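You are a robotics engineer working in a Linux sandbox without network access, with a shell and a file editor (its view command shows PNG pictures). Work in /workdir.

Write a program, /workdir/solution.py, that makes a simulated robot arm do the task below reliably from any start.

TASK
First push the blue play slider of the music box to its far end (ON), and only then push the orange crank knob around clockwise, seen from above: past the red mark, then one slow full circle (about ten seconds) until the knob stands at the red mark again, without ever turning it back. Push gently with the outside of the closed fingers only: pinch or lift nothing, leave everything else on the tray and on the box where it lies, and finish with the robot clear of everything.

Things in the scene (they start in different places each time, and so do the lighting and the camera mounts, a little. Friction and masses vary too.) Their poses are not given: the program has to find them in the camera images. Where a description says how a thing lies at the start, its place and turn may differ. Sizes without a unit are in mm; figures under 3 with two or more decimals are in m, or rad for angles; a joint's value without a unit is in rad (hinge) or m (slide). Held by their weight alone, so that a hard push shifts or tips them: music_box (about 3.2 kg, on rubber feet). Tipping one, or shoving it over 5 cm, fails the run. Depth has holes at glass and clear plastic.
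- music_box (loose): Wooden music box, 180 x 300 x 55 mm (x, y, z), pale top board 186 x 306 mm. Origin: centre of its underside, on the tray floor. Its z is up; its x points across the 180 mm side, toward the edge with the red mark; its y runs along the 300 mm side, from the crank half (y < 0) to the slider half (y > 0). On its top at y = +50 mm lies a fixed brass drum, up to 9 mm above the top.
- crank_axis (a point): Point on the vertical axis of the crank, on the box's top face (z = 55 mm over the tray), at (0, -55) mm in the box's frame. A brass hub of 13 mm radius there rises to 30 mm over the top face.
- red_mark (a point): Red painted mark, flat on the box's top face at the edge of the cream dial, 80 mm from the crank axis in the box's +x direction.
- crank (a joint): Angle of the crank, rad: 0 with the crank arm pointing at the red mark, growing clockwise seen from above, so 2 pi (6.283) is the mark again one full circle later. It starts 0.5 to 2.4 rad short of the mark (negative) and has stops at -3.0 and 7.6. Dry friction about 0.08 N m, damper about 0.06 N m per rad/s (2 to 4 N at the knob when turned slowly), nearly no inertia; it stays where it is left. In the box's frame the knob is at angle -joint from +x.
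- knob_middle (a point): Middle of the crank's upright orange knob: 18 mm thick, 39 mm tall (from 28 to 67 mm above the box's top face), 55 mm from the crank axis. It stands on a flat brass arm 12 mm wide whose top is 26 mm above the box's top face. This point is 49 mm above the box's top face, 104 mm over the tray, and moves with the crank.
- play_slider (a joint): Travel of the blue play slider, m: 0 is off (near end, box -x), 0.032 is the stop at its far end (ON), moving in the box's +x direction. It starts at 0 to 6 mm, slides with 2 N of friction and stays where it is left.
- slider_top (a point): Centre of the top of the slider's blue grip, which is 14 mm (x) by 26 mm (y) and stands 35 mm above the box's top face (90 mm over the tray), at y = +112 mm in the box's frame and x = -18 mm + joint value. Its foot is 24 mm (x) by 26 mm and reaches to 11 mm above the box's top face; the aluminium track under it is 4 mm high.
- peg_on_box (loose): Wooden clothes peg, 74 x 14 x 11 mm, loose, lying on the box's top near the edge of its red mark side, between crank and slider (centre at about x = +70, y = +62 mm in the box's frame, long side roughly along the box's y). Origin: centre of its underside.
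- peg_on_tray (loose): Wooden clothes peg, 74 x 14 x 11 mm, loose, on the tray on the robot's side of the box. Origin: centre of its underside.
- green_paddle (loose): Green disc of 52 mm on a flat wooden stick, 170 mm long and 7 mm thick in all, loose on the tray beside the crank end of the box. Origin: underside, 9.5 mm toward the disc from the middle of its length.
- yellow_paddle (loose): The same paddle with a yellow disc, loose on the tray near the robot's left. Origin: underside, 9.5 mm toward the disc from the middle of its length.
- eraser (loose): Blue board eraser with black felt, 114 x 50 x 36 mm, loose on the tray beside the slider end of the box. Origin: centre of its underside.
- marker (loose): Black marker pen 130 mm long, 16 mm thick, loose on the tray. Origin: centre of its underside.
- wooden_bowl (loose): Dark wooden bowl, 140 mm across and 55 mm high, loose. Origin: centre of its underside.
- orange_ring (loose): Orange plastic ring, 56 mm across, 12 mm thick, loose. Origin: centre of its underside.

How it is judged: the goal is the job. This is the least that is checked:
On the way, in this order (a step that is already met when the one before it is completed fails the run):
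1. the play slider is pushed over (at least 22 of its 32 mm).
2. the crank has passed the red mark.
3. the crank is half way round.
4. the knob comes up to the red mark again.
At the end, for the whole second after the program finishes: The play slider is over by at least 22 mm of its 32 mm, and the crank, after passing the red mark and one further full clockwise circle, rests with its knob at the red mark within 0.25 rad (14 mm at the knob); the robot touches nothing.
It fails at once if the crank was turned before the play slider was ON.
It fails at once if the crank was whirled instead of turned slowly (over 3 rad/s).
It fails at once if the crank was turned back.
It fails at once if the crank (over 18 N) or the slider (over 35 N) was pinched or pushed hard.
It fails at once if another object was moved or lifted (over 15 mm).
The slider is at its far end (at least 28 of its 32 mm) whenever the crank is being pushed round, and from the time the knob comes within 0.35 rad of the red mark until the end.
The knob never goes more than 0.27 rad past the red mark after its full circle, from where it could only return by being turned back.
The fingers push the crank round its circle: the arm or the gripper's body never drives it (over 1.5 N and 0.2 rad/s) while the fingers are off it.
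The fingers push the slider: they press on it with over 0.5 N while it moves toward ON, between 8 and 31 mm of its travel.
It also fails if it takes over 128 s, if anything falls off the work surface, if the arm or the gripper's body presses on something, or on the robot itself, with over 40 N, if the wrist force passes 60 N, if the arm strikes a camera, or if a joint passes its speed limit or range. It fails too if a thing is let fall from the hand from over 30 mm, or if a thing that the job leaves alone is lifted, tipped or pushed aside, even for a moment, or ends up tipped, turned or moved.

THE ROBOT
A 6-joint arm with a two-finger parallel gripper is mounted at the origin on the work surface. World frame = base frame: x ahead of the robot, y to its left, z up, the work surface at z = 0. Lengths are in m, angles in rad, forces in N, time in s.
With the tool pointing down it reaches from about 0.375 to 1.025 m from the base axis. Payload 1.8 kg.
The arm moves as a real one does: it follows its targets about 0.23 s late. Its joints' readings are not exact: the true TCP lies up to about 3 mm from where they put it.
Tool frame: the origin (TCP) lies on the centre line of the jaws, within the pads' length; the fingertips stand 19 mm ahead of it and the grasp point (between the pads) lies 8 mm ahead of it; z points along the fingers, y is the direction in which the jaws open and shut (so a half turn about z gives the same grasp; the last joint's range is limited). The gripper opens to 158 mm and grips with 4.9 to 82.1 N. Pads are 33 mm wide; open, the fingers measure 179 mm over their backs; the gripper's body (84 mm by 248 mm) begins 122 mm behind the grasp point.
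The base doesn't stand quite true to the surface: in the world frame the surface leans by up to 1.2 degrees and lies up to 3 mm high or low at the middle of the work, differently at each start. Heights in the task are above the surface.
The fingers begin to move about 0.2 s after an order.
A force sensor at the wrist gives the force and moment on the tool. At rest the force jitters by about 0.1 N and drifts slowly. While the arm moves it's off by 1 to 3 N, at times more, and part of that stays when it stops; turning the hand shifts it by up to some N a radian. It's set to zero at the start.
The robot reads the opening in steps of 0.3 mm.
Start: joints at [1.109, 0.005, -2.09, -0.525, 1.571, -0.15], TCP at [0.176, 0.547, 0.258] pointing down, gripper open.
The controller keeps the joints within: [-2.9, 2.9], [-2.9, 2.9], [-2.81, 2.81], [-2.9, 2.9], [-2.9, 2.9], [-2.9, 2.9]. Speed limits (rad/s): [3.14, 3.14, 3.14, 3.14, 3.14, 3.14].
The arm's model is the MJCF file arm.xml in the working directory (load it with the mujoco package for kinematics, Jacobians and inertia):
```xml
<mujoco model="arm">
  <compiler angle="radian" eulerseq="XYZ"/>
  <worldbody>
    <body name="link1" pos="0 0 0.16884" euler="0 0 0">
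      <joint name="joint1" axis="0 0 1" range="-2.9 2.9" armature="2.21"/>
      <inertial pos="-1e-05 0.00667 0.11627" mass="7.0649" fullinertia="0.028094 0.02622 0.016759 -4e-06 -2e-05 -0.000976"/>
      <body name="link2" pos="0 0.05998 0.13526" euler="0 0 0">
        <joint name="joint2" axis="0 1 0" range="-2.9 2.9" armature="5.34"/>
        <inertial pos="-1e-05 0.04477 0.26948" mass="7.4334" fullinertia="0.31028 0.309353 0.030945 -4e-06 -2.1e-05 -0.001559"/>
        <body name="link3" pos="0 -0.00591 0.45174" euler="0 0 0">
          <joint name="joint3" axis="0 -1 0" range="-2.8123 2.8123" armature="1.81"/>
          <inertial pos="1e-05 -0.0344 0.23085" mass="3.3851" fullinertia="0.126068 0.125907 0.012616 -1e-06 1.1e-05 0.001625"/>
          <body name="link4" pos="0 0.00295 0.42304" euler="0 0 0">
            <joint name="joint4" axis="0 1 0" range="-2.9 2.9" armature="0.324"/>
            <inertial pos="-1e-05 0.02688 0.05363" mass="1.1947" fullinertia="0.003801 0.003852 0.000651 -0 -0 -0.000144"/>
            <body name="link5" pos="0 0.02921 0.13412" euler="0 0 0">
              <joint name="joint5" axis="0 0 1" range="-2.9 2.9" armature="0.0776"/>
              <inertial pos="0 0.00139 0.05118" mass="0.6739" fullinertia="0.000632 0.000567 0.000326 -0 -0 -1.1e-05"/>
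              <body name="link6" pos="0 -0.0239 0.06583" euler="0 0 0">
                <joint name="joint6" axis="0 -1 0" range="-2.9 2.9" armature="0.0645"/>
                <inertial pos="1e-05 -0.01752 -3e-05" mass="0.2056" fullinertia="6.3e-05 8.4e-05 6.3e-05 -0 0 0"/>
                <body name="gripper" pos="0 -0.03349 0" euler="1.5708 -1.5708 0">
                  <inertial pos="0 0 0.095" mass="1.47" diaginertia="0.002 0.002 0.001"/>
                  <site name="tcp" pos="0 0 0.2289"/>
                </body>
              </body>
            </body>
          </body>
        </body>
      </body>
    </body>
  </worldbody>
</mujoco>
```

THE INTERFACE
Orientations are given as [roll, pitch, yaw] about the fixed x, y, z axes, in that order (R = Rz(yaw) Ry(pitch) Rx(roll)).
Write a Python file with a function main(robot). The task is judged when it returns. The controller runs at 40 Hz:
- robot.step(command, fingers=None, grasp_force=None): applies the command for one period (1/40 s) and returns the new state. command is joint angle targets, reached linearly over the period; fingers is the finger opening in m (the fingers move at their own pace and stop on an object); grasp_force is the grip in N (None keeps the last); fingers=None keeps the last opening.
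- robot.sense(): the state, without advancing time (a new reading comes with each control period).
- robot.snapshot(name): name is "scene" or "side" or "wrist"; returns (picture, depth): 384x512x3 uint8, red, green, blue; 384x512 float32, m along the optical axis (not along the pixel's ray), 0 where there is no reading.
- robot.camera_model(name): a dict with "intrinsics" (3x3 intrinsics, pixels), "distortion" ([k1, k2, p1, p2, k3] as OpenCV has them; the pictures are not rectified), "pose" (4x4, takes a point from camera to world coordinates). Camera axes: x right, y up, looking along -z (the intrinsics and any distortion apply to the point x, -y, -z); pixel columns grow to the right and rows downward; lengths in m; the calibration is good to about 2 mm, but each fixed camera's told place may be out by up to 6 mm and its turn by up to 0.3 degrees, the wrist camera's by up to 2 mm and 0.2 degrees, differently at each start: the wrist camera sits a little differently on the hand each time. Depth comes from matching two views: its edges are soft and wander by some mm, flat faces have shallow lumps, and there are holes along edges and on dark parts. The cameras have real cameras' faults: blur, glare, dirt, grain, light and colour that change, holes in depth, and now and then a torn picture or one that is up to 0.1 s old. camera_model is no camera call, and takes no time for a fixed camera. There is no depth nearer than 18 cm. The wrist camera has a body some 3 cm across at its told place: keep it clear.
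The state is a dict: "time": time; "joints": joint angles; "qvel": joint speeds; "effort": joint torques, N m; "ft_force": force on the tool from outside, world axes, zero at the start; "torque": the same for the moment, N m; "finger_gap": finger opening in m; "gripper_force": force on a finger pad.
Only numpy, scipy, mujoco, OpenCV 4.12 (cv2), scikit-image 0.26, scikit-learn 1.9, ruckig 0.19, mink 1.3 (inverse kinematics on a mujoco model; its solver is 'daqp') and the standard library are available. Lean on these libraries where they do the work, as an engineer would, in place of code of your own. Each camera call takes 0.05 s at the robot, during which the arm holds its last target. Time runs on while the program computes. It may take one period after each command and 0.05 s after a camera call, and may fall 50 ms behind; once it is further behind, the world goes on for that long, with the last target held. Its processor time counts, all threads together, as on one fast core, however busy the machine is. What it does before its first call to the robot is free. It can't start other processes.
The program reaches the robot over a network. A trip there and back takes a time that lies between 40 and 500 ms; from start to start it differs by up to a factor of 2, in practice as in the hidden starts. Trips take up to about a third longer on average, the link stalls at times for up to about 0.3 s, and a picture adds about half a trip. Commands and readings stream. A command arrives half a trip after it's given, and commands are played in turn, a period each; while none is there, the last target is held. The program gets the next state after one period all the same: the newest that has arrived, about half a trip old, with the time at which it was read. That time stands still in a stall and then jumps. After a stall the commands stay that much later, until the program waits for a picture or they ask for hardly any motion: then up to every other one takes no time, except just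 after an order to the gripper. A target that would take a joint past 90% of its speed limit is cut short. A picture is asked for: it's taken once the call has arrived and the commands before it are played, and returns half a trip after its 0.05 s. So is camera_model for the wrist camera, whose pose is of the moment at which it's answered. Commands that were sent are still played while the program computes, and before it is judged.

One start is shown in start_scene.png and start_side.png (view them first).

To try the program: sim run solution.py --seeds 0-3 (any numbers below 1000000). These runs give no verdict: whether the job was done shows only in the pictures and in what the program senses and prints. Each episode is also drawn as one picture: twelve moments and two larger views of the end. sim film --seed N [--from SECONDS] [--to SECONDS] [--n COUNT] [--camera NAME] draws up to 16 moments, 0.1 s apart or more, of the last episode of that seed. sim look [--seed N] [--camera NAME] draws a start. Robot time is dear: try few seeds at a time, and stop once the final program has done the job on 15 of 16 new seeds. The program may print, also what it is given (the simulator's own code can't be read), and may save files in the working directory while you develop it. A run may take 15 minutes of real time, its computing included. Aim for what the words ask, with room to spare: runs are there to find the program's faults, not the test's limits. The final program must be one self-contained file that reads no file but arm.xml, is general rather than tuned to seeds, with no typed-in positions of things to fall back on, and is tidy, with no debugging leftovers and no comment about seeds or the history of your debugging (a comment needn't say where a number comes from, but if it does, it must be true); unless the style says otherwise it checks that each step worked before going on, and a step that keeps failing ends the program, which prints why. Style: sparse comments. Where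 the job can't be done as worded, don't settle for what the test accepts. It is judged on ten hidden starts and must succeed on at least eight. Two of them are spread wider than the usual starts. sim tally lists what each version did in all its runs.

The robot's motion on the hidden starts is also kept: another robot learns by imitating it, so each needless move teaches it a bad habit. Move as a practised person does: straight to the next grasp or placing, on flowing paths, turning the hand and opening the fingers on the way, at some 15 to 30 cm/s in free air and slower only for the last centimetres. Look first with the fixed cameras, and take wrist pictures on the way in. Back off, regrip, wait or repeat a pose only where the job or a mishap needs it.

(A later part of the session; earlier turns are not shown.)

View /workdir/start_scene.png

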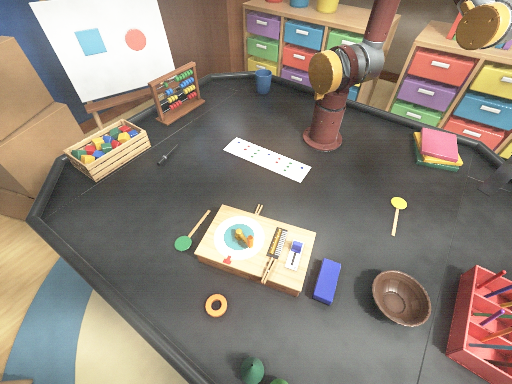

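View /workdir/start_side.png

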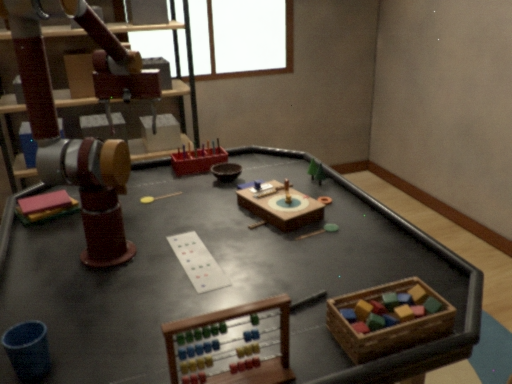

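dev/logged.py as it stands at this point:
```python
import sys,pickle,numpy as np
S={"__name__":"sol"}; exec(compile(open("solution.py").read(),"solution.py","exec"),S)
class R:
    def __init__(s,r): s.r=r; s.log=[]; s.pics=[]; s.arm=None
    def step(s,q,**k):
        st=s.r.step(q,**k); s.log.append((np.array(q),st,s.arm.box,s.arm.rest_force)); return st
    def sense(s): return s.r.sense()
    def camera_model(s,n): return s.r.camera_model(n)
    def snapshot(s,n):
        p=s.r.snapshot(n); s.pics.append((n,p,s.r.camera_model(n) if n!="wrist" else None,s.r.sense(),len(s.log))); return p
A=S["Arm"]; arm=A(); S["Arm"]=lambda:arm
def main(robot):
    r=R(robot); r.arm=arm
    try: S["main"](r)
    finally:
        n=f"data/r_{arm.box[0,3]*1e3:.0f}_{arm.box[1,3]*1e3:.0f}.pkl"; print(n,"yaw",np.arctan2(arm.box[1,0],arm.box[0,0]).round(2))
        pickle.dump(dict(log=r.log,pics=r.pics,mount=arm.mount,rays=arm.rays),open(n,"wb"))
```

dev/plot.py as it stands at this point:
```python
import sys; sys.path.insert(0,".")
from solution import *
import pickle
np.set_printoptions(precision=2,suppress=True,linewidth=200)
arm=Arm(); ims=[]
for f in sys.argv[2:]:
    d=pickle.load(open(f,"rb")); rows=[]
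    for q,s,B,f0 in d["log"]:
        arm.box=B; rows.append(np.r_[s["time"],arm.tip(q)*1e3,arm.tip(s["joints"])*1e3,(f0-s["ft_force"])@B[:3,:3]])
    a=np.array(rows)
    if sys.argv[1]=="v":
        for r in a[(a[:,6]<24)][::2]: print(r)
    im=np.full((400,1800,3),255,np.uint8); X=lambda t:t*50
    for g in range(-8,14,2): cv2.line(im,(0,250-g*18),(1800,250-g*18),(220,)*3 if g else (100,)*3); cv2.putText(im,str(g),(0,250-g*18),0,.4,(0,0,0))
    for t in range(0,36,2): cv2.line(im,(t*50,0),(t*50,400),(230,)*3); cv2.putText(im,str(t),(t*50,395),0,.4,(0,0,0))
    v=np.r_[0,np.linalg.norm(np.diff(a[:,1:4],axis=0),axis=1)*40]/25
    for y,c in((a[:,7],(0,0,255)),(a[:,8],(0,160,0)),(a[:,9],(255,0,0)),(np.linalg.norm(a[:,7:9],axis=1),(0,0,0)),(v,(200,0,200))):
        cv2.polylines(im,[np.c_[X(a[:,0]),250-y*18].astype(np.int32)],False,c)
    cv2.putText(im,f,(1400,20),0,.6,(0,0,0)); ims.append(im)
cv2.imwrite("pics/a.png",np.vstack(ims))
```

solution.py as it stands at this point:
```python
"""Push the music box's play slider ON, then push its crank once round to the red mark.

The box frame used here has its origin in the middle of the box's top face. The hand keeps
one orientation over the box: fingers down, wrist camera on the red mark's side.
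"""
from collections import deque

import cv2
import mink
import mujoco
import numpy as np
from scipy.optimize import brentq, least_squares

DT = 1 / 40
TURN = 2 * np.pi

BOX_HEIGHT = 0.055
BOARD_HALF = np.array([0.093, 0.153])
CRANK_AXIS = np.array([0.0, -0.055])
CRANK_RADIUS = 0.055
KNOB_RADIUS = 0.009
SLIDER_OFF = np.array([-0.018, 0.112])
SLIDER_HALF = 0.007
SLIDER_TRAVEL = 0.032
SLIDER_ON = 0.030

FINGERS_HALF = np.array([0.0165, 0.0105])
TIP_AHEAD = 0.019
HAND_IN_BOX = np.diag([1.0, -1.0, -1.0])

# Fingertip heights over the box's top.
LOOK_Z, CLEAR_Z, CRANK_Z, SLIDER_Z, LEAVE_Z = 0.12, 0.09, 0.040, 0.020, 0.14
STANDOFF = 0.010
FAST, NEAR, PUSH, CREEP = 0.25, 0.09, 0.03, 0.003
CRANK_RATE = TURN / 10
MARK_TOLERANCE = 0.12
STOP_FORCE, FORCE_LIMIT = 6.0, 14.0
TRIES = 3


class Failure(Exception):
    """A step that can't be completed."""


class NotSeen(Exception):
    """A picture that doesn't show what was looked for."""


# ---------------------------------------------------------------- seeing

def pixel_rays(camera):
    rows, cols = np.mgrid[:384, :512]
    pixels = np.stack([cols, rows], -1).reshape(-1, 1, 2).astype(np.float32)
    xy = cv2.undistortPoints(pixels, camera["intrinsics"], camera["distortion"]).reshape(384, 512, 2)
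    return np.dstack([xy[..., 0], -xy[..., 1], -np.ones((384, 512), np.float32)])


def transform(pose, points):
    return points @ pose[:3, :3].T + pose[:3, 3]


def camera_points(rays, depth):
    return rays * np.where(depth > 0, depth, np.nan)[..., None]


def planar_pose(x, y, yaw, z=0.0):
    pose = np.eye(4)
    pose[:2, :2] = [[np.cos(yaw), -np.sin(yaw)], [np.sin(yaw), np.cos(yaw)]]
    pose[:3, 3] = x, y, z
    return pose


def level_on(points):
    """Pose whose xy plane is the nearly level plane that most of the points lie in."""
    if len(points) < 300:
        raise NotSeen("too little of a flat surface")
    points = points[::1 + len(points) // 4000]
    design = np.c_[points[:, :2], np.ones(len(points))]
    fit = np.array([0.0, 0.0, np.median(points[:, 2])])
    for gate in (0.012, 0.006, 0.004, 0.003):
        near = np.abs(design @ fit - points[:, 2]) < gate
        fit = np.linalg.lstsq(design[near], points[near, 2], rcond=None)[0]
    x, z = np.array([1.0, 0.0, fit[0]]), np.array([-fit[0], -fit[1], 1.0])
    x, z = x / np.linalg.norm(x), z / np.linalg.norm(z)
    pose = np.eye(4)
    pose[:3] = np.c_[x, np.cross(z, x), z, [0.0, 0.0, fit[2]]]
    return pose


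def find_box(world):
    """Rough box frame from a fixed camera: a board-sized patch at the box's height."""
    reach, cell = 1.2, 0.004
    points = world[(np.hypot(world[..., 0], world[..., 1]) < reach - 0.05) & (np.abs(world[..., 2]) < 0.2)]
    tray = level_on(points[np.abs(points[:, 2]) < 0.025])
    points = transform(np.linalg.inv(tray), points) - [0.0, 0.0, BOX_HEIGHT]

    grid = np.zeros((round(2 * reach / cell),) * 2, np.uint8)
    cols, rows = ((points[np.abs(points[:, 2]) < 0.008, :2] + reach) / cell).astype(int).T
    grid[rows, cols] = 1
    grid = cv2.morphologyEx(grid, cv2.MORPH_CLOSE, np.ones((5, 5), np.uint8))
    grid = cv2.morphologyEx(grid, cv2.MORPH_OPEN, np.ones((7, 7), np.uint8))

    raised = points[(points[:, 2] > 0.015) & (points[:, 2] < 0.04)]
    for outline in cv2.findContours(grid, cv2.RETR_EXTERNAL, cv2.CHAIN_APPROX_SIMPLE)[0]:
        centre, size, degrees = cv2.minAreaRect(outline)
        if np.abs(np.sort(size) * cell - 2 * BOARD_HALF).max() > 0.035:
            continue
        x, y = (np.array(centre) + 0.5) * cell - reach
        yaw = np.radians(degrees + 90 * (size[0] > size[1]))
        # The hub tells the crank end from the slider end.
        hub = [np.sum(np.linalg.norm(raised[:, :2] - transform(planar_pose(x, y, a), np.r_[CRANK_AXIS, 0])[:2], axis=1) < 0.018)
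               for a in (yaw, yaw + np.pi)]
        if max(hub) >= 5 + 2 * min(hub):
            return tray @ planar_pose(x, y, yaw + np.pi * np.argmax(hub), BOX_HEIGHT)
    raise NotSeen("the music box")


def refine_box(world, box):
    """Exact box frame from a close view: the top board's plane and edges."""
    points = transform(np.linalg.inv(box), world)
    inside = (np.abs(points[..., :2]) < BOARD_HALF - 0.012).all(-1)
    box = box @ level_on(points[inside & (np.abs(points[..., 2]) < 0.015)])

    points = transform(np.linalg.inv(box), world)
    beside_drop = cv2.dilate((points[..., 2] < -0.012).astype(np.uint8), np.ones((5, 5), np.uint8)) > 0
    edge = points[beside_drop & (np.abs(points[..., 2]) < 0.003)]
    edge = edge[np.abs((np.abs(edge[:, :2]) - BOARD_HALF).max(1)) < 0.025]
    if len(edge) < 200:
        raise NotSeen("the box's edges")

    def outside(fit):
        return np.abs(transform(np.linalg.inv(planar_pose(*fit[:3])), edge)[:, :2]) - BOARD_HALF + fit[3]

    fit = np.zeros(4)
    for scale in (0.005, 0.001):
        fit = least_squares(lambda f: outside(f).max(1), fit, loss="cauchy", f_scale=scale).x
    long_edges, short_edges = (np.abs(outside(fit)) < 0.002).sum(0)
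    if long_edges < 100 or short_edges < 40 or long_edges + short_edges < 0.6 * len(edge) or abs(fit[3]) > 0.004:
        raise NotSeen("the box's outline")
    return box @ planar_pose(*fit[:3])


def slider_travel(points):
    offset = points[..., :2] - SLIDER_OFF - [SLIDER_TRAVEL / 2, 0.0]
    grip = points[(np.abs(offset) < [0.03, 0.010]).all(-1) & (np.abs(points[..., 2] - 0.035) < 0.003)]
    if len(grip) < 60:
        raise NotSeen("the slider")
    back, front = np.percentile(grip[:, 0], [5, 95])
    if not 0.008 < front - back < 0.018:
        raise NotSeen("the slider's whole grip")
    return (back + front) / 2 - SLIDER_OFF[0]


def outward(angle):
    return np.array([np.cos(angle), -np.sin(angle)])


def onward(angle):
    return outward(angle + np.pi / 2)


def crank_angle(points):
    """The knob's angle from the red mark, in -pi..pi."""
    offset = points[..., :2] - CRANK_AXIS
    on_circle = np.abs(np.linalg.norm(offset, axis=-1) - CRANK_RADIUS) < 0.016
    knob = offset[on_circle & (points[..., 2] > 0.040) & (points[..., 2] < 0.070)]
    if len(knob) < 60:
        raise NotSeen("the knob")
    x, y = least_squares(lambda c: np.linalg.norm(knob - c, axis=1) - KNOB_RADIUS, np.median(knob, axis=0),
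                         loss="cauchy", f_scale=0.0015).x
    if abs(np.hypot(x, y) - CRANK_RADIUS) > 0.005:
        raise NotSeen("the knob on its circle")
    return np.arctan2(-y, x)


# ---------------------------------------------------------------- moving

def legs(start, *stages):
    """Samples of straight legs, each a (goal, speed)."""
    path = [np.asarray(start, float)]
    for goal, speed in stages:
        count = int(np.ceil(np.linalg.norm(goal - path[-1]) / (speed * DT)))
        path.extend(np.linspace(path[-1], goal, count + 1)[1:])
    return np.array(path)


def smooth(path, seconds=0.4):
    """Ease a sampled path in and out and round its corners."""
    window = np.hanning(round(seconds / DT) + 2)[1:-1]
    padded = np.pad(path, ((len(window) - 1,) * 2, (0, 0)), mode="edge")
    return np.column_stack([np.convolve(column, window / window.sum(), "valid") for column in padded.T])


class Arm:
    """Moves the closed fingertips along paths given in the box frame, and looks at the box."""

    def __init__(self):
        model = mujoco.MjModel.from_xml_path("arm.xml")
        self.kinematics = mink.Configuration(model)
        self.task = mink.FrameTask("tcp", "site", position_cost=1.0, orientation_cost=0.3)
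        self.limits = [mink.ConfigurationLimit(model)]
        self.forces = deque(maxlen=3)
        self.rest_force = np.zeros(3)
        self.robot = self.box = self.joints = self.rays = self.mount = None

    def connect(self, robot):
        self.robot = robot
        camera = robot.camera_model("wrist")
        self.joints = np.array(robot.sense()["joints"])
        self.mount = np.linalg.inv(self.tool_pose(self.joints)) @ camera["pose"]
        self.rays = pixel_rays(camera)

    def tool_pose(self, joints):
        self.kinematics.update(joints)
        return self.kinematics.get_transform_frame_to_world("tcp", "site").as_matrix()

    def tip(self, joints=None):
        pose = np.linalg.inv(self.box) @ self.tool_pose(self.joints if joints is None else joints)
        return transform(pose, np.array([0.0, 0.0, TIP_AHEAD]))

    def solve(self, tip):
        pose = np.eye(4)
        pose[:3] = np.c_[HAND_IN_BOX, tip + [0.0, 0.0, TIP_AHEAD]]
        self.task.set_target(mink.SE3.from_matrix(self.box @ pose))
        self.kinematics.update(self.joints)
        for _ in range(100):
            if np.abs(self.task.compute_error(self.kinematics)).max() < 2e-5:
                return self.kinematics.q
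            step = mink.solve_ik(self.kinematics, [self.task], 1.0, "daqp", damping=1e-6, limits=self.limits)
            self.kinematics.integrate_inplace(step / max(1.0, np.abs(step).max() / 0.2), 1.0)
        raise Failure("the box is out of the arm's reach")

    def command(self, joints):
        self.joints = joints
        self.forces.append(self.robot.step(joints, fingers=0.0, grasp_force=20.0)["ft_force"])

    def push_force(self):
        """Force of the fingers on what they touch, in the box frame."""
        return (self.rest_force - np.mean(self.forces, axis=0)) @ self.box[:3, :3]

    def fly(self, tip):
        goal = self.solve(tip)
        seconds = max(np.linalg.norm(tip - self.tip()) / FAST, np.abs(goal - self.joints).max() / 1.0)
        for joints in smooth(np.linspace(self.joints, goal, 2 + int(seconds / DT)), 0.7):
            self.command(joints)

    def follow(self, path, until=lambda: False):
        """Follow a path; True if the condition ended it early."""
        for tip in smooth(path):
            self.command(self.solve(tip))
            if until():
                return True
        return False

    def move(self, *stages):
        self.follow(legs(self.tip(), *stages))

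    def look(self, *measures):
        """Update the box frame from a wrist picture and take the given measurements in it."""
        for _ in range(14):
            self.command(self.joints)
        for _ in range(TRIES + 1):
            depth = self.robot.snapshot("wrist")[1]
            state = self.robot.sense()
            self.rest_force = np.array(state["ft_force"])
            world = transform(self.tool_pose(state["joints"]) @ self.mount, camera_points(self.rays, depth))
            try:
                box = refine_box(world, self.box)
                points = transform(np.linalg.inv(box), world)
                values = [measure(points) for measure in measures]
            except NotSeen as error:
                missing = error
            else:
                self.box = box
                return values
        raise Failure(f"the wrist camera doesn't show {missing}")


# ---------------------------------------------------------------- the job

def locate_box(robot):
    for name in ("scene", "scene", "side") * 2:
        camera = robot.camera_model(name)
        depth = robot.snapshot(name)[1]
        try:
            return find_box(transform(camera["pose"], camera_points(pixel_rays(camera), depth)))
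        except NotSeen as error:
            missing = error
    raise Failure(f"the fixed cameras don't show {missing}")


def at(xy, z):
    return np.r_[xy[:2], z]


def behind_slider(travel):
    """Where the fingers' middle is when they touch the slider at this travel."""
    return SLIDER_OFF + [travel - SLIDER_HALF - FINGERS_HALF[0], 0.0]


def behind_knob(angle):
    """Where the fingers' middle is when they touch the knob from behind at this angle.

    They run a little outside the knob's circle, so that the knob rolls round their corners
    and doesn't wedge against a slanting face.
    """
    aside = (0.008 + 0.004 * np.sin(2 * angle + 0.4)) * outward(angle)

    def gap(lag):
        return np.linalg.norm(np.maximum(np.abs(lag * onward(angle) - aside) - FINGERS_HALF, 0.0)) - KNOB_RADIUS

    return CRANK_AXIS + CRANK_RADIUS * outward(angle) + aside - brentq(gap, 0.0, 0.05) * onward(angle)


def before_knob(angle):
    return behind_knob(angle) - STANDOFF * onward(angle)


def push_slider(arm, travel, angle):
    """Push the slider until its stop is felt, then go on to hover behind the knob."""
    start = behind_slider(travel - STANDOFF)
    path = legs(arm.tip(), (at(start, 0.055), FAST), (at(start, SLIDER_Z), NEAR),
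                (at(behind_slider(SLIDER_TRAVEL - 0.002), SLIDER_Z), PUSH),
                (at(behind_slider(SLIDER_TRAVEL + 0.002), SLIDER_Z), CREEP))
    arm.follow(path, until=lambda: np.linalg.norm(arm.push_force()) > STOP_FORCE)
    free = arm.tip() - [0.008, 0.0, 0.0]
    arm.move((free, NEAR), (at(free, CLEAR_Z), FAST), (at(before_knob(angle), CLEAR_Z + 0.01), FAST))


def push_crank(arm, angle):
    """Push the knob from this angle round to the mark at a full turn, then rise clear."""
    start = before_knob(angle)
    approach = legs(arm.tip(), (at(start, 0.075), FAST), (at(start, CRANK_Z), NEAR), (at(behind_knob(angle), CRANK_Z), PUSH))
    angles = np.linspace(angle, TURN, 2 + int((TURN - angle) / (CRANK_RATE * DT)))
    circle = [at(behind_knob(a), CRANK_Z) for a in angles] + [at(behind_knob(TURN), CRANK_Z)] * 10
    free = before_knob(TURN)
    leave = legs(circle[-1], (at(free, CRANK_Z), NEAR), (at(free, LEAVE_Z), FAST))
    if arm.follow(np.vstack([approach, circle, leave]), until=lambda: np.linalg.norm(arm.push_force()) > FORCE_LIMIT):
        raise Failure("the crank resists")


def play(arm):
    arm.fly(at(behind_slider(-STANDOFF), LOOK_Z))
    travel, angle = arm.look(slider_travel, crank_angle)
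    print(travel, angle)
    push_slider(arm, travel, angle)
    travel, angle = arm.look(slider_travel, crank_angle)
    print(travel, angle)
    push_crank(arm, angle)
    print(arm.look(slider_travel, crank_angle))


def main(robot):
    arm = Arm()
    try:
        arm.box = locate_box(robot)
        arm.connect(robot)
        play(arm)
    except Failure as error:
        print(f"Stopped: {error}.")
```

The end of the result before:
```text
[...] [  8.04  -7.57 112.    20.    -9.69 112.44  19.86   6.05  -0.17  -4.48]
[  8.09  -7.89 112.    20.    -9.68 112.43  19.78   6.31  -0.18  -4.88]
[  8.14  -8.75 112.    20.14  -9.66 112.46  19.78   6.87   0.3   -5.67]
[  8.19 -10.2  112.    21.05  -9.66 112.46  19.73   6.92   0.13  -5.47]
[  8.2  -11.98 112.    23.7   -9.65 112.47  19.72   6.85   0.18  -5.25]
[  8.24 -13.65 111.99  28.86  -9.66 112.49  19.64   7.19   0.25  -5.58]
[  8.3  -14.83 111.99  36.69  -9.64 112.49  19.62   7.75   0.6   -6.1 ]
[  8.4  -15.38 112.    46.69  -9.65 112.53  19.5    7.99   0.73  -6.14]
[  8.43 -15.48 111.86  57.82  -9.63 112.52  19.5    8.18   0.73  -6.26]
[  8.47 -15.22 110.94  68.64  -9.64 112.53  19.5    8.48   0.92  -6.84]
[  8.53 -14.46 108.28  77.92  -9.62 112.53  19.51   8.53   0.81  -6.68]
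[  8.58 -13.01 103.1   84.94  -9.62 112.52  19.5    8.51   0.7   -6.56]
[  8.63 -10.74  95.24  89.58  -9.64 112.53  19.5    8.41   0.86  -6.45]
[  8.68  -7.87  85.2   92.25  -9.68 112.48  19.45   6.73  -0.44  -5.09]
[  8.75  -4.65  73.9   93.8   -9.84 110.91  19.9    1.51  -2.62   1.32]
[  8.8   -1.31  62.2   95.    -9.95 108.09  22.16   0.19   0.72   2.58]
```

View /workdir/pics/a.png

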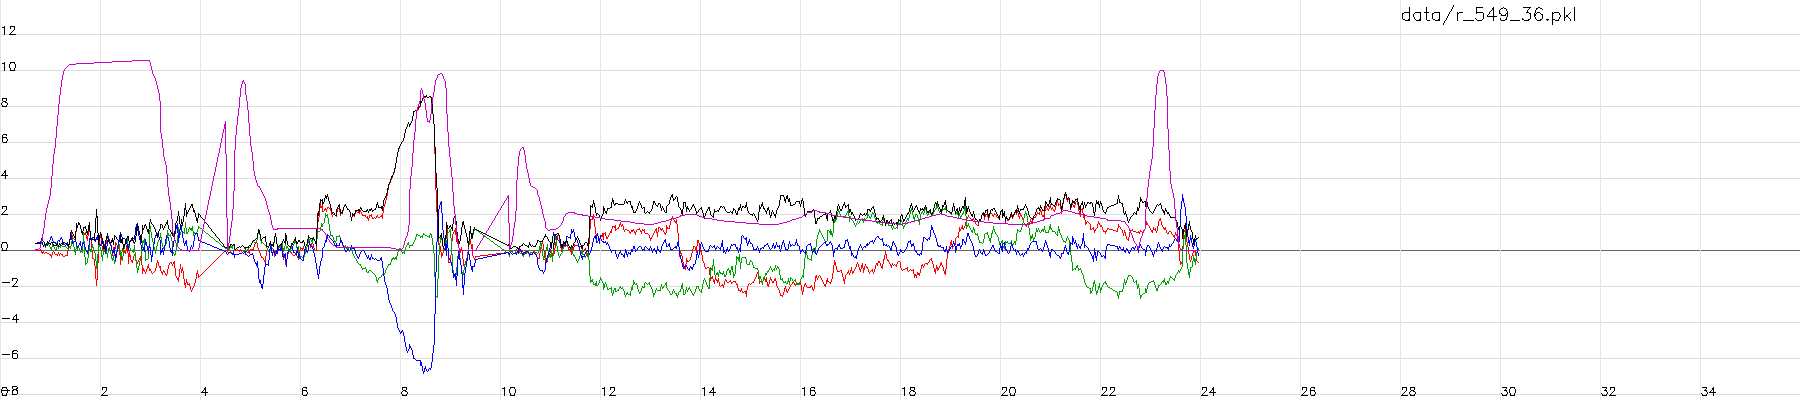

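```bash
cd /workdir; python - <<'E'
s=open("solution.py").read()
a=s.index("class Arm:")
s=s[:a]+'''class Arm:
    """Moves the closed fingertips along paths given in the box frame, and looks at the box."""

    def __init__(self):
        model = mujoco.MjModel.from_xml_path("arm.xml")
        self.kinematics = mink.Configuration(model)
        self.task = mink.FrameTask("tcp", "site", position_cost=1.0, orientation_cost=0.3)
        self.limits = [mink.ConfigurationLimit(model)]
        self.robot = self.box = self.joints = self.rays = self.mount = self.rest_force = None
        self.tips, self.pushes = [], []

    def connect(self, robot, box):
        self.robot, self.box = robot, box
        camera = robot.camera_model("wrist")
        self.joints = np.array(robot.sense()["joints"])
        self.mount = np.linalg.inv(self.tool_pose(self.joints)) @ camera["pose"]
        self.rays = pixel_rays(camera)

    def tool_pose(self, joints):
        self.kinematics.update(joints)
        return self.kinematics.get_transform_frame_to_world("tcp", "site").as_matrix()

    def tip(self, joints=None):
        """The fingertips' place at these joint angles, by default the last ones commanded."""
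        pose = np.linalg.inv(self.box) @ self.tool_pose(self.joints if joints is None else joints)
        return transform(pose, np.array([0.0, 0.0, TIP_AHEAD]))

    def solve(self, tip):
        pose = np.eye(4)
        pose[:3] = np.c_[HAND_IN_BOX, tip + [0.0, 0.0, TIP_AHEAD]]
        self.task.set_target(mink.SE3.from_matrix(self.box @ pose))
        self.kinematics.update(self.joints)
        for _ in range(100):
            if np.abs(self.task.compute_error(self.kinematics)).max() < 2e-5:
                return self.kinematics.q
            step = mink.solve_ik(self.kinematics, [self.task], 1.0, "daqp", damping=1e-6, limits=self.limits)
            self.kinematics.integrate_inplace(step / max(1.0, np.abs(step).max() / 0.2), 1.0)
        raise Failure("the box is out of the arm's reach")

    def command(self, joints):
        self.joints = joints
        return self.robot.step(joints, fingers=0.0, grasp_force=20.0)

    def fly(self, tip):
        goal = self.solve(tip)
        seconds = max(np.linalg.norm(tip - self.tip()) / FAST, np.abs(goal - self.joints).max() / JOINT_SPEED)
        for joints in smooth(np.linspace(self.joints, goal, 2 + int(seconds / DT)), 0.7):
            self.command(joints)

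    def follow(self, path):
        """Follow a path, noting the sensed tips and pushes; back off and rise if something resists."""
        self.tips, self.pushes = [], []
        for tip in smooth(path):
            state = self.command(self.solve(tip))
            self.tips.append(self.tip(state["joints"]))
            self.pushes.append((self.rest_force - state["ft_force"]) @ self.box[:3, :3])
            push = np.mean(self.pushes[-3:], axis=0)
            if np.linalg.norm(push) > FORCE_LIMIT:
                print("The fingers met too much resistance; backing off.")
                free = self.tips[-1] - STANDOFF * push / np.linalg.norm(push)
                free[2] = max(free[2], self.tips[-1][2])
                for way_out in smooth(legs(tip, (free, NEAR), (at(free, LOOK_Z), FAST)), 0.2):
                    self.command(self.solve(way_out))
                return

    def picture(self):
        """World points of a wrist picture taken at rest."""
        for _ in range(round(SETTLE / DT)):
            self.command(self.joints)
        depth = self.robot.snapshot("wrist")[1]
        state = self.robot.sense()
        if np.linalg.norm(self.tip(state["joints"]) - self.tip()) > 0.003:
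            raise NotSeen("a steady view")
        if state["finger_gap"] > 0.004:
            raise Failure("the fingers didn't close")
        self.rest_force = np.array(state["ft_force"])
        return transform(self.tool_pose(state["joints"]) @ self.mount, camera_points(self.rays, depth))

    def look(self, *measures):
        """Update the box frame from a wrist picture and take the given measurements in it."""
        for shift in (None, None, (0.0, -0.025, 0.025), (-0.025, 0.0, 0.0), (0.0, -0.025, 0.025)):
            if shift:
                self.fly(self.tip() + shift)
            try:
                world = self.picture()
                box = refine_box(world, self.box)
                points = transform(np.linalg.inv(box), world)
                values = [measure(points) for measure in measures]
            except NotSeen as error:
                missing = str(error)
                print(f"The wrist picture didn't show {missing}.")
            else:
                self.box = box
                return values
        raise Failure(f"the wrist camera keeps missing {missing}")


# ---------------------------------------------------------------- the job

def locate_box(robot):
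    for name in ("scene", "scene", "side") * 2:
        camera = robot.camera_model(name)
        depth = robot.snapshot(name)[1]
        try:
            return find_box(transform(camera["pose"], camera_points(pixel_rays(camera), depth)))
        except NotSeen as error:
            print(f"The {name} picture didn't show {error}.")
    raise Failure("the fixed cameras keep missing the music box")


def behind_slider(travel):
    """Where the fingers' middle is when they touch the slider at this travel."""
    return SLIDER_OFF + [travel - SLIDER_HALF - FINGERS_HALF[0], 0.0]


def behind_knob(angle):
    """Where the fingers' middle is when they touch the knob from behind at this angle.

    They run a little outside the knob's circle, so that the knob rolls round their corners
    and doesn't wedge against a slanting face.
    """
    aside = (0.008 + 0.004 * np.sin(2 * angle + 0.4)) * outward(angle)

    def gap(lag):
        return np.linalg.norm(np.maximum(np.abs(lag * onward(angle) - aside) - FINGERS_HALF, 0.0)) - KNOB_RADIUS

    return CRANK_AXIS + CRANK_RADIUS * outward(angle) + aside - brentq(gap, 0.0, 0.05) * onward(angle)


def before_knob(angle):
    return behind_knob(angle) - STANDOFF * onward(angle)


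def slider_path(tip, travel, goal, angle):
    """Down behind the slider, through its stroke to the goal, and on to hover behind the knob."""
    start, free = behind_slider(travel - STANDOFF), behind_slider(goal - STANDOFF)
    return legs(tip, (at(start, HOVER_Z), FAST), (at(start, 0.055), FAST), (at(start, SLIDER_Z), NEAR),
                (at(behind_slider(goal - 0.003), SLIDER_Z), PUSH), (at(behind_slider(goal), SLIDER_Z), CREEP),
                (at(free, SLIDER_Z), PUSH), (at(free, 0.065), FAST), (at(before_knob(angle), HOVER_Z), FAST))


def crank_path(tip, angle):
    """Down behind the knob, round to the mark at a full turn, and up out of the way."""
    start, free = before_knob(angle), before_knob(TURN)
    down = legs(tip, (at(start, HOVER_Z), FAST), (at(start, 0.075), FAST), (at(start, CRANK_Z), NEAR),
                (at(behind_knob(angle), CRANK_Z), PUSH))
    angles = np.linspace(angle, TURN, 2 + int((TURN - angle) / (CRANK_RATE * DT)))
    circle = [at(behind_knob(a), CRANK_Z) for a in np.pad(angles, (0, 6), mode="edge")]
    away = legs(circle[-1], (at(free, CRANK_Z), PUSH), (at(free, LOOK_Z), FAST))
    return np.vstack([down, circle, away])


def switch_on(arm):
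    """Push the slider to its stop; returns the crank's angle, seen from behind the knob."""
    arm.fly(at(behind_slider(-STANDOFF), LOOK_Z))
    travel, angle = arm.look(slider_travel, crank_angle)
    goal = SLIDER_TRAVEL + OVERDRIVE
    for _ in range(TRIES):
        arm.follow(slider_path(arm.tip(), travel, goal, angle))
        travel, angle = arm.look(slider_travel, crank_angle)
        print(f"Slider at {travel * 1000:.1f} mm.")
        if travel >= SLIDER_ON:
            return angle
        goal += min(SLIDER_TRAVEL - travel, 0.002)
    raise Failure("the slider doesn't reach its far end")


def turn_crank(arm, angle):
    for _ in range(TRIES):
        arm.follow(crank_path(arm.tip(), angle))
        tips, pushes = np.array(arm.tips), np.array(arm.pushes)
        low = tips[:, 2] < CRANK_Z + 0.005
        around, pushes = tips[low, :2] - CRANK_AXIS, pushes[low, :2]
        steps = np.diff(around, axis=0)
        swept = -np.diff(np.unwrap(np.arctan2(around[:, 1], around[:, 0]))).sum()

        # A picture can't count turns: the knob is at most a little ahead of where the fingers took it.
        furthest = angle + swept + 0.7
        angle = furthest - (furthest - arm.look(crank_angle)[0]) % TURN
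        print(f"Knob {angle - TURN:+.3f} rad from the mark at the end of the circle.")
        if angle > TURN + MARK_TOLERANCE:
            raise Failure("the knob is past the mark and may not be turned back")
        if angle > TURN - MARK_TOLERANCE:
            if swept > np.pi and np.sum(pushes[1:] * steps) < MIN_DRAG * swept:
                raise Failure("the knob is at the mark, but the fingers didn't feel it all the way round")
            return
    raise Failure("the knob doesn't reach the mark")


def main(robot):
    arm = Arm()
    try:
        arm.connect(robot, locate_box(robot))
        turn_crank(arm, switch_on(arm))
        print("Done.")
    except Failure as error:
        print(f"Stopped: {error}.")
'''
s=s.replace("from collections import deque\n\n","")
s=s.replace('''def legs(start''','''def at(xy, z):
    return np.r_[xy[:2], z]


def legs(start''')
a=s.index("# Fingertip heights"); b=s.index("class Failure")
s=s[:a]+'''LOOK_Z, HOVER_Z, CRANK_Z, SLIDER_Z = 0.12, 0.10, 0.040, 0.020  # fingertips over the box's top
FAST, NEAR, PUSH, CREEP = 0.25, 0.09, 0.035, 0.007  # m/s
JOINT_SPEED = 1.0
CRANK_RATE = TURN / 10
SETTLE = 0.35  # s, for the arm to catch up with its target
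STANDOFF = 0.010
OVERDRIVE = 0.001  # past the slider's stop, taken up by the arm's give
MARK_TOLERANCE = 0.15
MIN_DRAG = 0.04  # N m, half the crank's usual friction
FORCE_LIMIT = 15.0
TRIES = 3


'''+s[b:]
s=s.replace("if not 0.008 < front - back < 0.018","if not 0.009 < front - back < 0.017")
open("solution.py","w").write(s)
E
cat > dev/an.py <<'E'
import sys; sys.path.insert(0,".")
from solution import *
import pickle
np.set_printoptions(precision=2,suppress=True,linewidth=200)
arm=Arm()
for f in sys.argv[1:]:
    d=pickle.load(open(f,"rb")); rows=[]; L=d["log"]
    for q,s,B,f0 in L:
        arm.box=B; rows.append(np.r_[s["time"],arm.tip(q)*1e3,arm.tip(s["joints"])*1e3,((f0 if f0 is not None else s["ft_force"])-s["ft_force"])@B[:3,:3]])
    a=np.array(rows); sl=a[(a[:,6]<30)]; cr=a[(a[:,6]<45)&(a[:,5]<50)]
    dp=np.diff(cr[:,4:6],axis=0)*1e-3; ar=cr[:,4:6]-[0,-55]; sw=-np.diff(np.unwrap(np.arctan2(ar[:,1],ar[:,0]))).sum()
    print(f,"mount",d["mount"][:3,3]*1e3,"| slider maxx %.2f minz %.1f F %.1f"%(sl[:,4].max(),sl[:,6].min(),np.linalg.norm(sl[:,7:],axis=1).max()),"| crank F %.1f drag %.3f minz %.1f"%(np.linalg.norm(cr[:,7:],axis=1).max(),(cr[1:,7:9]*dp).sum()/sw,cr[:,6].min()))
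    for n,(im,de),cm,s,k in d["pics"]:
        if n!="wrist": continue
        B=L[min(k,len(L)-1)][2]; arm.box=B
        T=transform(d["mount"],camera_points(d["rays"],de)); m=(abs(T[...,1])<.008)&(abs(T[...,1])>.003)&(T[...,2]>-.02)&(T[...,2]<.003)&(abs(T[...,0]-.0165)<.006)
        m2=(abs(T[...,1])<.016)&(T[...,2]>-.02)&(T[...,2]<.003)&(abs(T[...,0]-.0165)<.004)
        W=transform(arm.tool_pose(s["joints"]),T)
        try:
            B2=refine_box(W,B); P=transform(np.linalg.inv(B2),W)
            off=P[...,:2]-SLIDER_OFF-[.016,0]; g=P[(abs(off)<[.03,.01]).all(-1)&(abs(P[...,2]-.035)<.003)]
            print("    face %.2f y %.2f"%(np.median(T[m,0])*1e3,np.mean(np.percentile(T[m2,1],[5,95]))*1e3),"unsettled %.2f"%(1e3*np.linalg.norm(arm.tip(s["joints"])-arm.tip(L[k-1][0]))),"box",(np.linalg.inv(L[0][2])@B2)[:3,3]*1e3,"grip n",len(g),"w %.1f"%(np.diff(np.percentile(g[:,0],[5,95]))[0]*1e3),"s %.1f a %.3f"%(slider_travel(P)*1e3,crank_angle(P)))
        except NotSeen as e: print("   notseen",e)
E
rm data/r_*; sim run dev/logged.py --seeds 1-6; python dev/an.py data/r_*; python dev/plot.py q data/r_* 2>&1 | tail -3
```

```text
seed 1: ran (24.85 s, 0.06 s of it while the program computed)
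  peaks (forces smoothed over 0.04 s; joint_speed as a share of its limit): {'wrist_N': 5.17, 'joint_speed': 0.18}
  printed:
    Slider at 31.5 mm.
    Knob -0.043 rad from the mark at the end of the circle.
    Done.
    data/r_507_190.pkl yaw 0.68
seed 2: ran (25.37 s, 0.05 s of it while the program computed)
  peaks (forces smoothed over 0.04 s; joint_speed as a share of its limit): {'wrist_N': 3.52, 'joint_speed': 0.14}
  printed:
    Slider at 31.3 mm.
    Knob +0.003 rad from the mark at the end of the circle.
    Done.
    data/r_593_-89.pkl yaw -0.48
seed 3: ran (26.88 s, 0.06 s of it while the program computed)
  peaks (forces smoothed over 0.04 s; joint_speed as a share of its limit): {'wrist_N': 4.47, 'joint_speed': 0.16}
  printed:
    Slider at 31.3 mm.
    Knob -0.010 rad from the mark at the end of the circle.
    Done.
    data/r_613_-74.pkl yaw 0.3
seed 4: ran (26.66 s, 0.24 s of it while the program computed)
  peaks (forces smoothed over 0.04 s; joint_speed as a share of its limit): {'wrist_N': 7.75, 'joint_speed': 0.16}
  printed:
    Slider at 32.7 mm.
    Knob -0.006 rad from the mark at the end of the circle.
    Done.
    data/r_569_-84.pkl yaw -0.81
seed 5: ran (26.69 s, 0.24 s of it while the program computed)
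  peaks (forces smoothed over 0.04 s; joint_speed as a share of its limit): {'wrist_N': 9.92, 'joint_speed': 0.16}
  printed:
    Slider at 31.9 mm.
    Knob -0.009 rad from the mark at the end of the circle.
    Done.
    data/r_543_147.pkl yaw -0.08
seed 6: ran (24.54 s, 0.28 s of it while the program computed)
  peaks (forces smoothed over 0.04 s; joint_speed as a share of its limit): {'wrist_N': 7.65, 'joint_speed': 0.13}
  printed:
    Slider at 31.9 mm.
    Knob +0.002 rad from the mark at the end of the circle.
    Done.
    data/r_648_50.pkl yaw -0.31
seed 1 drawn, picture: /workdir/pics/film_12_1.png
seed 2 drawn, picture: /workdir/pics/film_12_2.png
seed 3 drawn, picture: /workdir/pics/film_12_3.png
seed 4 drawn, picture: /workdir/pics/film_12_4.png
seed 5 drawn, picture: /workdir/pics/film_12_5.png
seed 6 drawn, picture: /workdir/pics/film_12_6.png
6 run
data/r_507_190.pkl mount [  85.19   -1.   -210.37] | slider maxx -9.46 minz 18.7 F 3.1 | crank F 5.4 drag 0.137 minz 38.2
    face 15.95 y -1.09 unsettled 0.38 box [-3.65  4.51  1.85] grip n 218 w 10.2 s 3.4 a -1.824
    face 15.87 y -1.10 unsettled 1.25 box [-4.31  2.86  2.78] grip n 259 w 11.2 s 31.5 a -1.828
    face 16.01 y -1.11 unsettled 1.35 box [-2.96  3.82  3.42] grip n 174 w 10.2 s 30.6 a -0.043
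data/r_543_147.pkl mount [  85.2   -1.  -210.4] | slider maxx -11.96 minz 18.4 F 10.2 | crank F 4.1 drag 0.140 minz 38.2
    face 18.09 y 0.62 unsettled 0.48 box [-0.35  1.18 -5.29] grip n 221 w 10.7 s 1.8 a -2.319
    face 18.13 y 0.79 unsettled 0.52 box [-2.75  0.99 -5.4 ] grip n 252 w 10.1 s 31.9 a -2.305
    face 18.00 y 0.60 unsettled 1.66 box [-1.02  1.76 -3.39] grip n 183 w 11.2 s 31.6 a -0.009
data/r_569_-84.pkl mount [  85.19   -1.   -210.41] | slider maxx -11.47 minz 18.3 F 8.2 | crank F 3.5 drag 0.142 minz 38.0
    face 17.38 y 0.36 unsettled 0.79 box [-2.66  2.22 -5.72] grip n 208 w 10.6 s 2.1 a -1.257
    face 17.19 y 0.19 unsettled 0.29 box [-4.54  0.67 -5.52] grip n 226 w 9.7 s 32.7 a -1.259
    face 17.18 y 0.38 unsettled 1.14 box [-4.05  2.05 -3.35] grip n 177 w 10.7 s 31.3 a -0.006
data/r_593_-89.pkl mount [  85.2   -1.  -210.4] | slider maxx -9.78 minz 18.4 F 3.7 | crank F 3.9 drag 0.140 minz 38.0
    face 15.38 y 0.73 unsettled 0.52 box [ 0.77 -4.34  4.15] grip n 212 w 10.5 s 4.2 a -1.265
    face 15.43 y 0.67 unsettled 0.71 box [-0.39 -5.01  4.29] grip n 247 w 11.0 s 31.3 a -1.285
    face 15.45 y 0.78 unsettled 1.94 box [-0.5  -3.93  6.34] grip n 183 w 10.6 s 31.2 a 0.003
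data/r_613_-74.pkl mount [  85.19   -1.   -210.38] | slider maxx -10.19 minz 18.7 F 4.5 | crank F 4.5 drag 0.141 minz 38.0
    face 16.96 y -0.01 unsettled 0.53 box [-3.81 -0.29  0.65] grip n 200 w 10.3 s 3.2 a -2.231
    face 17.04 y 0.37 unsettled 1.32 box [-5.41 -1.74  1.57] grip n 270 w 11.0 s 31.4 a -2.228
    face 16.93 y 0.24 unsettled 1.32 box [-3.29 -1.11  2.21] grip n 176 w 10.5 s 31.8 a -0.010
data/r_648_50.pkl mount [  85.2    -1.01 -210.39] | slider maxx -11.17 minz 18.1 F 8.3 | crank F 4.5 drag 0.136 minz 38.5
    face 16.76 y 0.64 unsettled 1.09 box [-4.33 -4.45 -1.38] grip n 221 w 10.5 s 4.2 a -0.519
    face 16.74 y 0.65 unsettled 1.01 box [-5.23 -4.95 -0.82] grip n 205 w 10.5 s 31.9 a -0.538
    face 16.64 y 0.71 unsettled 2.66 box [-6.59 -3.53  1.73] grip n 179 w 10.6 s 31.4 a 0.002
    arm.box=B; rows.append(np.r_[s["time"],arm.tip(q)*1e3,arm.tip(s["joints"])*1e3,(f0-s["ft_force"])@B[:3,:3]])
                                                                                    ~~^~~~~~~~~~~~~~
TypeError: unsupported operand type(s) for -: 'NoneType' and 'float'
```

```bash
cd /workdir; python - <<'E'
s=open("solution.py").read()
s=s.replace('''def slider_travel(points):''','''def mount_error(points):
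    """How far the closed fingers appear from their true place, given points in the tool frame."""
    face = points[(np.abs(points - [FINGERS_HALF[0], 0.0, -0.008]) < [0.005, 0.016, 0.012]).all(-1)]
    if len(face) < 100:
        return np.zeros(3)
    return np.array([np.median(face[:, 0]) - FINGERS_HALF[0], np.percentile(face[:, 1], [5, 95]).mean(), 0.0])


def slider_travel(points):''')
s=s.replace('''        return transform(self.tool_pose(state["joints"]) @ self.mount, camera_points(self.rays, depth))
''','''        points = transform(self.mount, camera_points(self.rays, depth))
        return transform(self.tool_pose(state["joints"]), points - mount_error(points))
''')
s=s.replace("SETTLE = 0.35","SETTLE = 0.45").replace("if not 0.009 < front","if not 0.008 < front")
open("solution.py","w").write(s)
E
sed -i 's/(f0-s\["ft_force"\])/((f0 if f0 is not None else s["ft_force"])-s["ft_force"])/' dev/plot.py
cat > dev/t5.py <<'E'
import sys; sys.path.insert(0,".")
from solution import *
import pickle
for f in sys.argv[1:]:
    d=pickle.load(open(f,"rb"))
    print(f,[np.round(mount_error(transform(d["mount"],camera_points(d["rays"],p[1][1])))[:2]*1e3,2).tolist() for p in d["pics"] if p[0]=="wrist"])
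E
python dev/t5.py data/r_*; python dev/plot.py q data/r_507* data/r_543* data/r_648*
```

View /workdir/pics/film_12_5.png

View /workdir/pics/a.png

```text
data/r_507_190.pkl [[-0.75, -1.02], [-0.84, -1.06], [-0.68, -1.05]]
data/r_543_147.pkl [[1.42, 0.61], [1.41, 0.78], [1.27, 0.62]]
data/r_569_-84.pkl [[0.59, 0.36], [0.5, 0.12], [0.48, 0.52]]
data/r_593_-89.pkl [[-1.35, 0.72], [-1.29, 0.65], [-1.27, 0.77]]
data/r_613_-74.pkl [[0.21, 0.17], [0.39, 0.37], [0.23, 0.23]]
data/r_648_50.pkl [[-0.03, 0.59], [0.06, 0.72], [-0.04, 0.75]]
```

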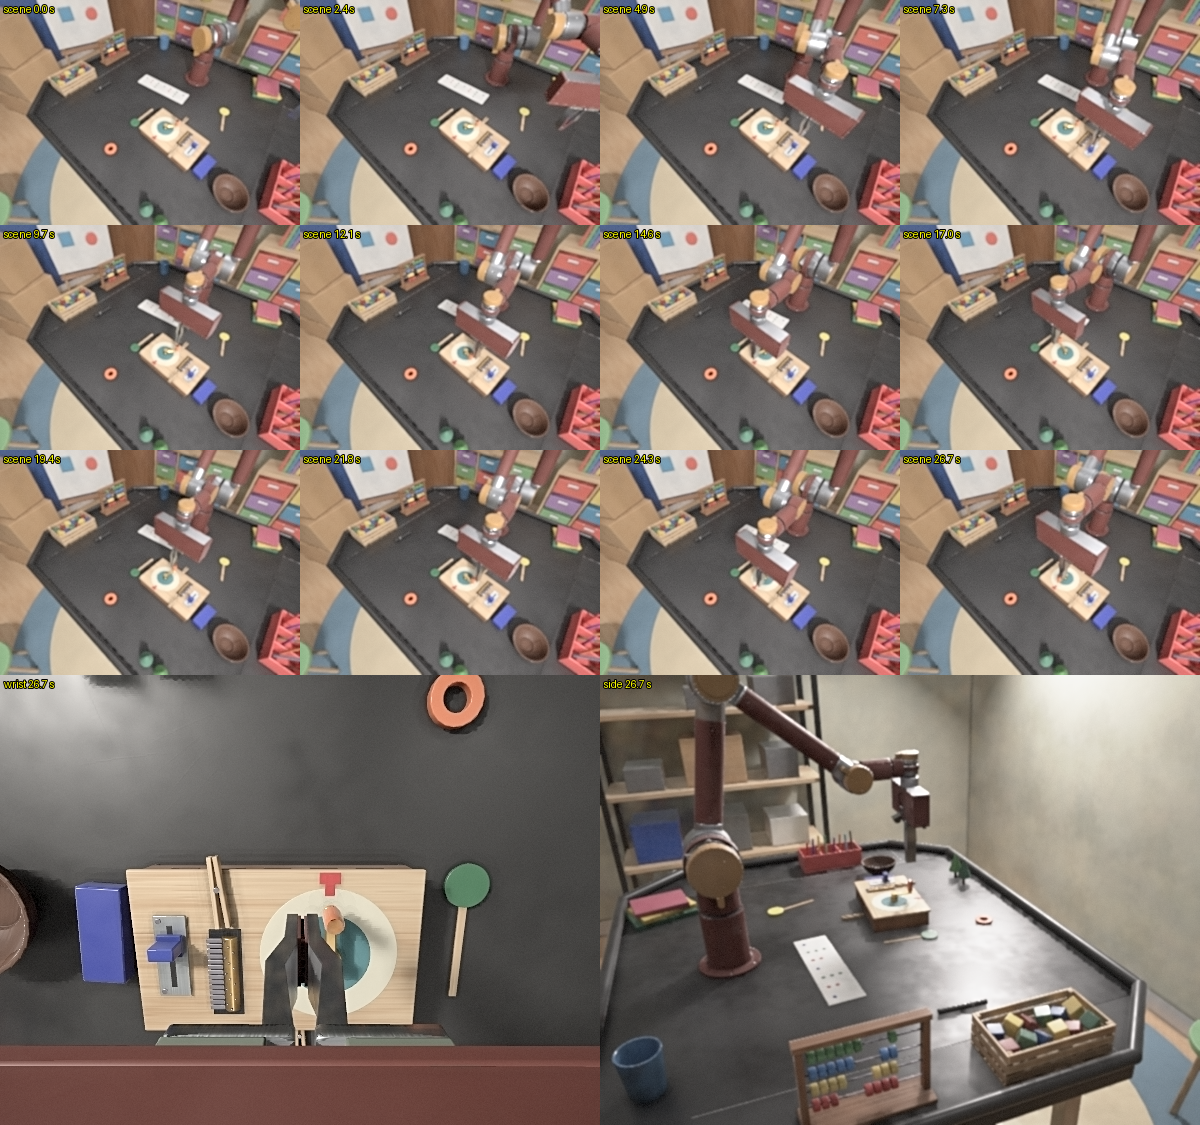

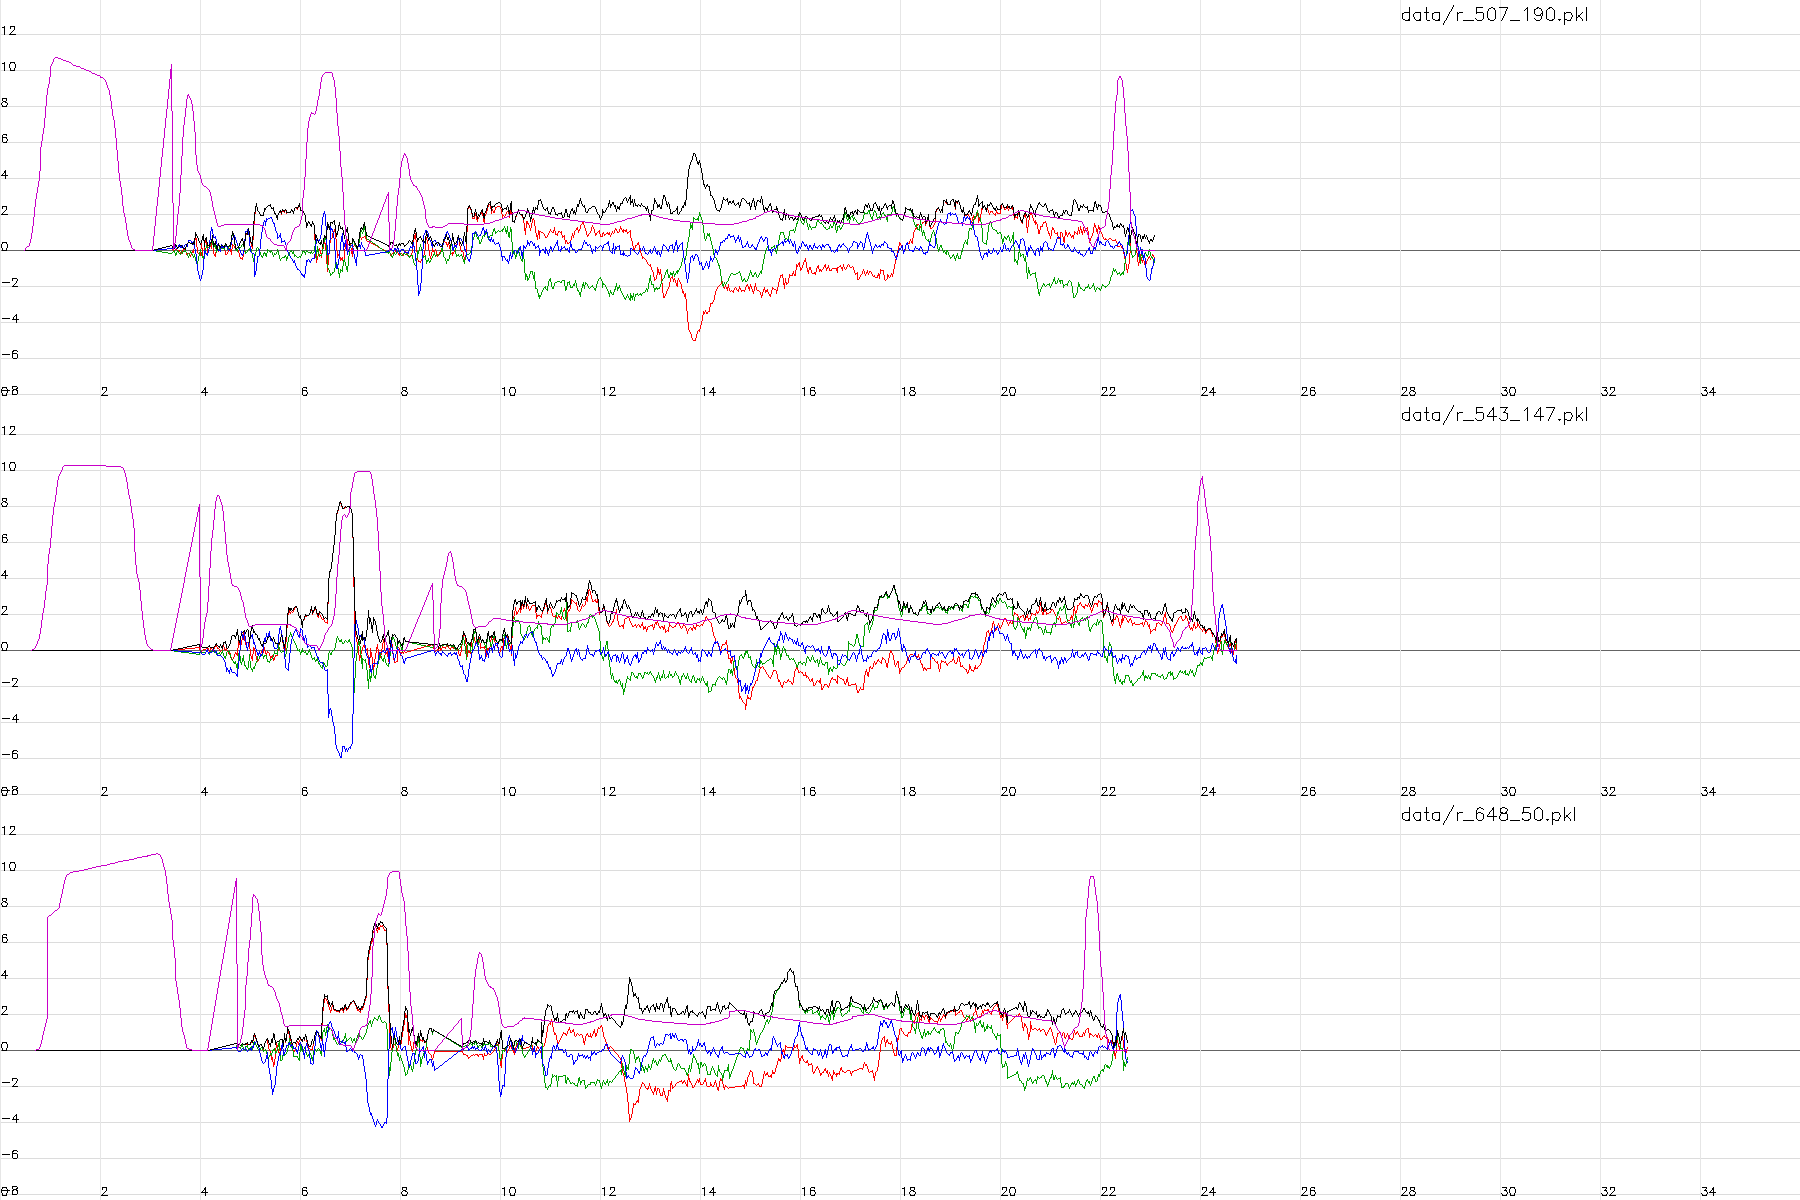

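```bash
cd /workdir; cat > dev/faults.py <<'E'
import numpy as np
S={"__name__":"sol"}; exec(compile(open("solution.py").read(),"solution.py","exec"),S)
sp=S["slider_path"]; n={"s":0,"w":0,"c":0,"step":0,"f":0}
def slider_path(tip,travel,goal,angle):
    n["s"]+=1; return sp(tip,travel,goal-(0.008 if n["s"]==1 else 0),angle)
S["slider_path"]=slider_path
cp=S["crank_path"]
def crank_path(tip,a):
    n["c"]+=1; n["step"]=0; print("crank from",round(a,3)); return cp(tip,a)
S["crank_path"]=crank_path
class R:
    def __init__(s,r): s.r=r; s.sense=r.sense; s.camera_model=r.camera_model
    def step(s,q,**k):
        st=dict(s.r.step(q,**k)); n["step"]+=1
        if n["c"]==1 and 300<n["step"]<306: st["ft_force"]=np.array(st["ft_force"])*10
        return st
    def snapshot(s,name):
        im,de=s.r.snapshot(name)
        if name=="wrist":
            n["w"]+=1
            if n["w"]<=2: de=de*0
        if name=="scene": de=de*0
        return im,de
def main(robot): S["main"](R(robot))
E
sim run dev/faults.py --seeds 7-8
```

```text
seed 7: ran (39.88 s, 0.17 s of it while the program computed)
  peaks (forces smoothed over 0.04 s; joint_speed as a share of its limit): {'wrist_N': 4.16, 'joint_speed': 0.18}
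  printed:
    The scene picture didn't show too little of a flat surface.
    The scene picture didn't show too little of a flat surface.
    The wrist picture didn't show too little of a flat surface.
    The wrist picture didn't show too little of a flat surface.
    Slider at 23.3 mm.
    Slider at 31.6 mm.
    crank from -1.844
    The fingers met too much resistance; backing off.
    The wrist picture didn't show the knob.
    The wrist picture didn't show the knob.
    Knob -4.128 rad from the mark at the end of the circle.
    crank from 2.155
    Knob -0.016 rad from the mark at the end of the circle.
    Done.
seed 8: ran (34.98 s, 0.28 s of it while the program computed)
  peaks (forces smoothed over 0.04 s; joint_speed as a share of its limit): {'wrist_N': 16.54, 'joint_speed': 0.21}
  printed:
    The scene picture didn't show too little of a flat surface.
    The scene picture didn't show too little of a flat surface.
    The wrist picture didn't show too little of a flat surface.
    The wrist picture didn't show too little of a flat surface.
    Slider at 25.1 mm.
    The fingers met too much resistance; backing off.
    Slider at 31.9 mm.
    crank from -0.754
    The fingers met too much resistance; backing off.
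    Knob -3.306 rad from the mark at the end of the circle.
    crank from 2.977
    Knob +0.005 rad from the mark at the end of the circle.
    Done.
seed 7 drawn, picture: /workdir/pics/film_14_7.png
seed 8 drawn, picture: /workdir/pics/film_14_8.png
2 run
```

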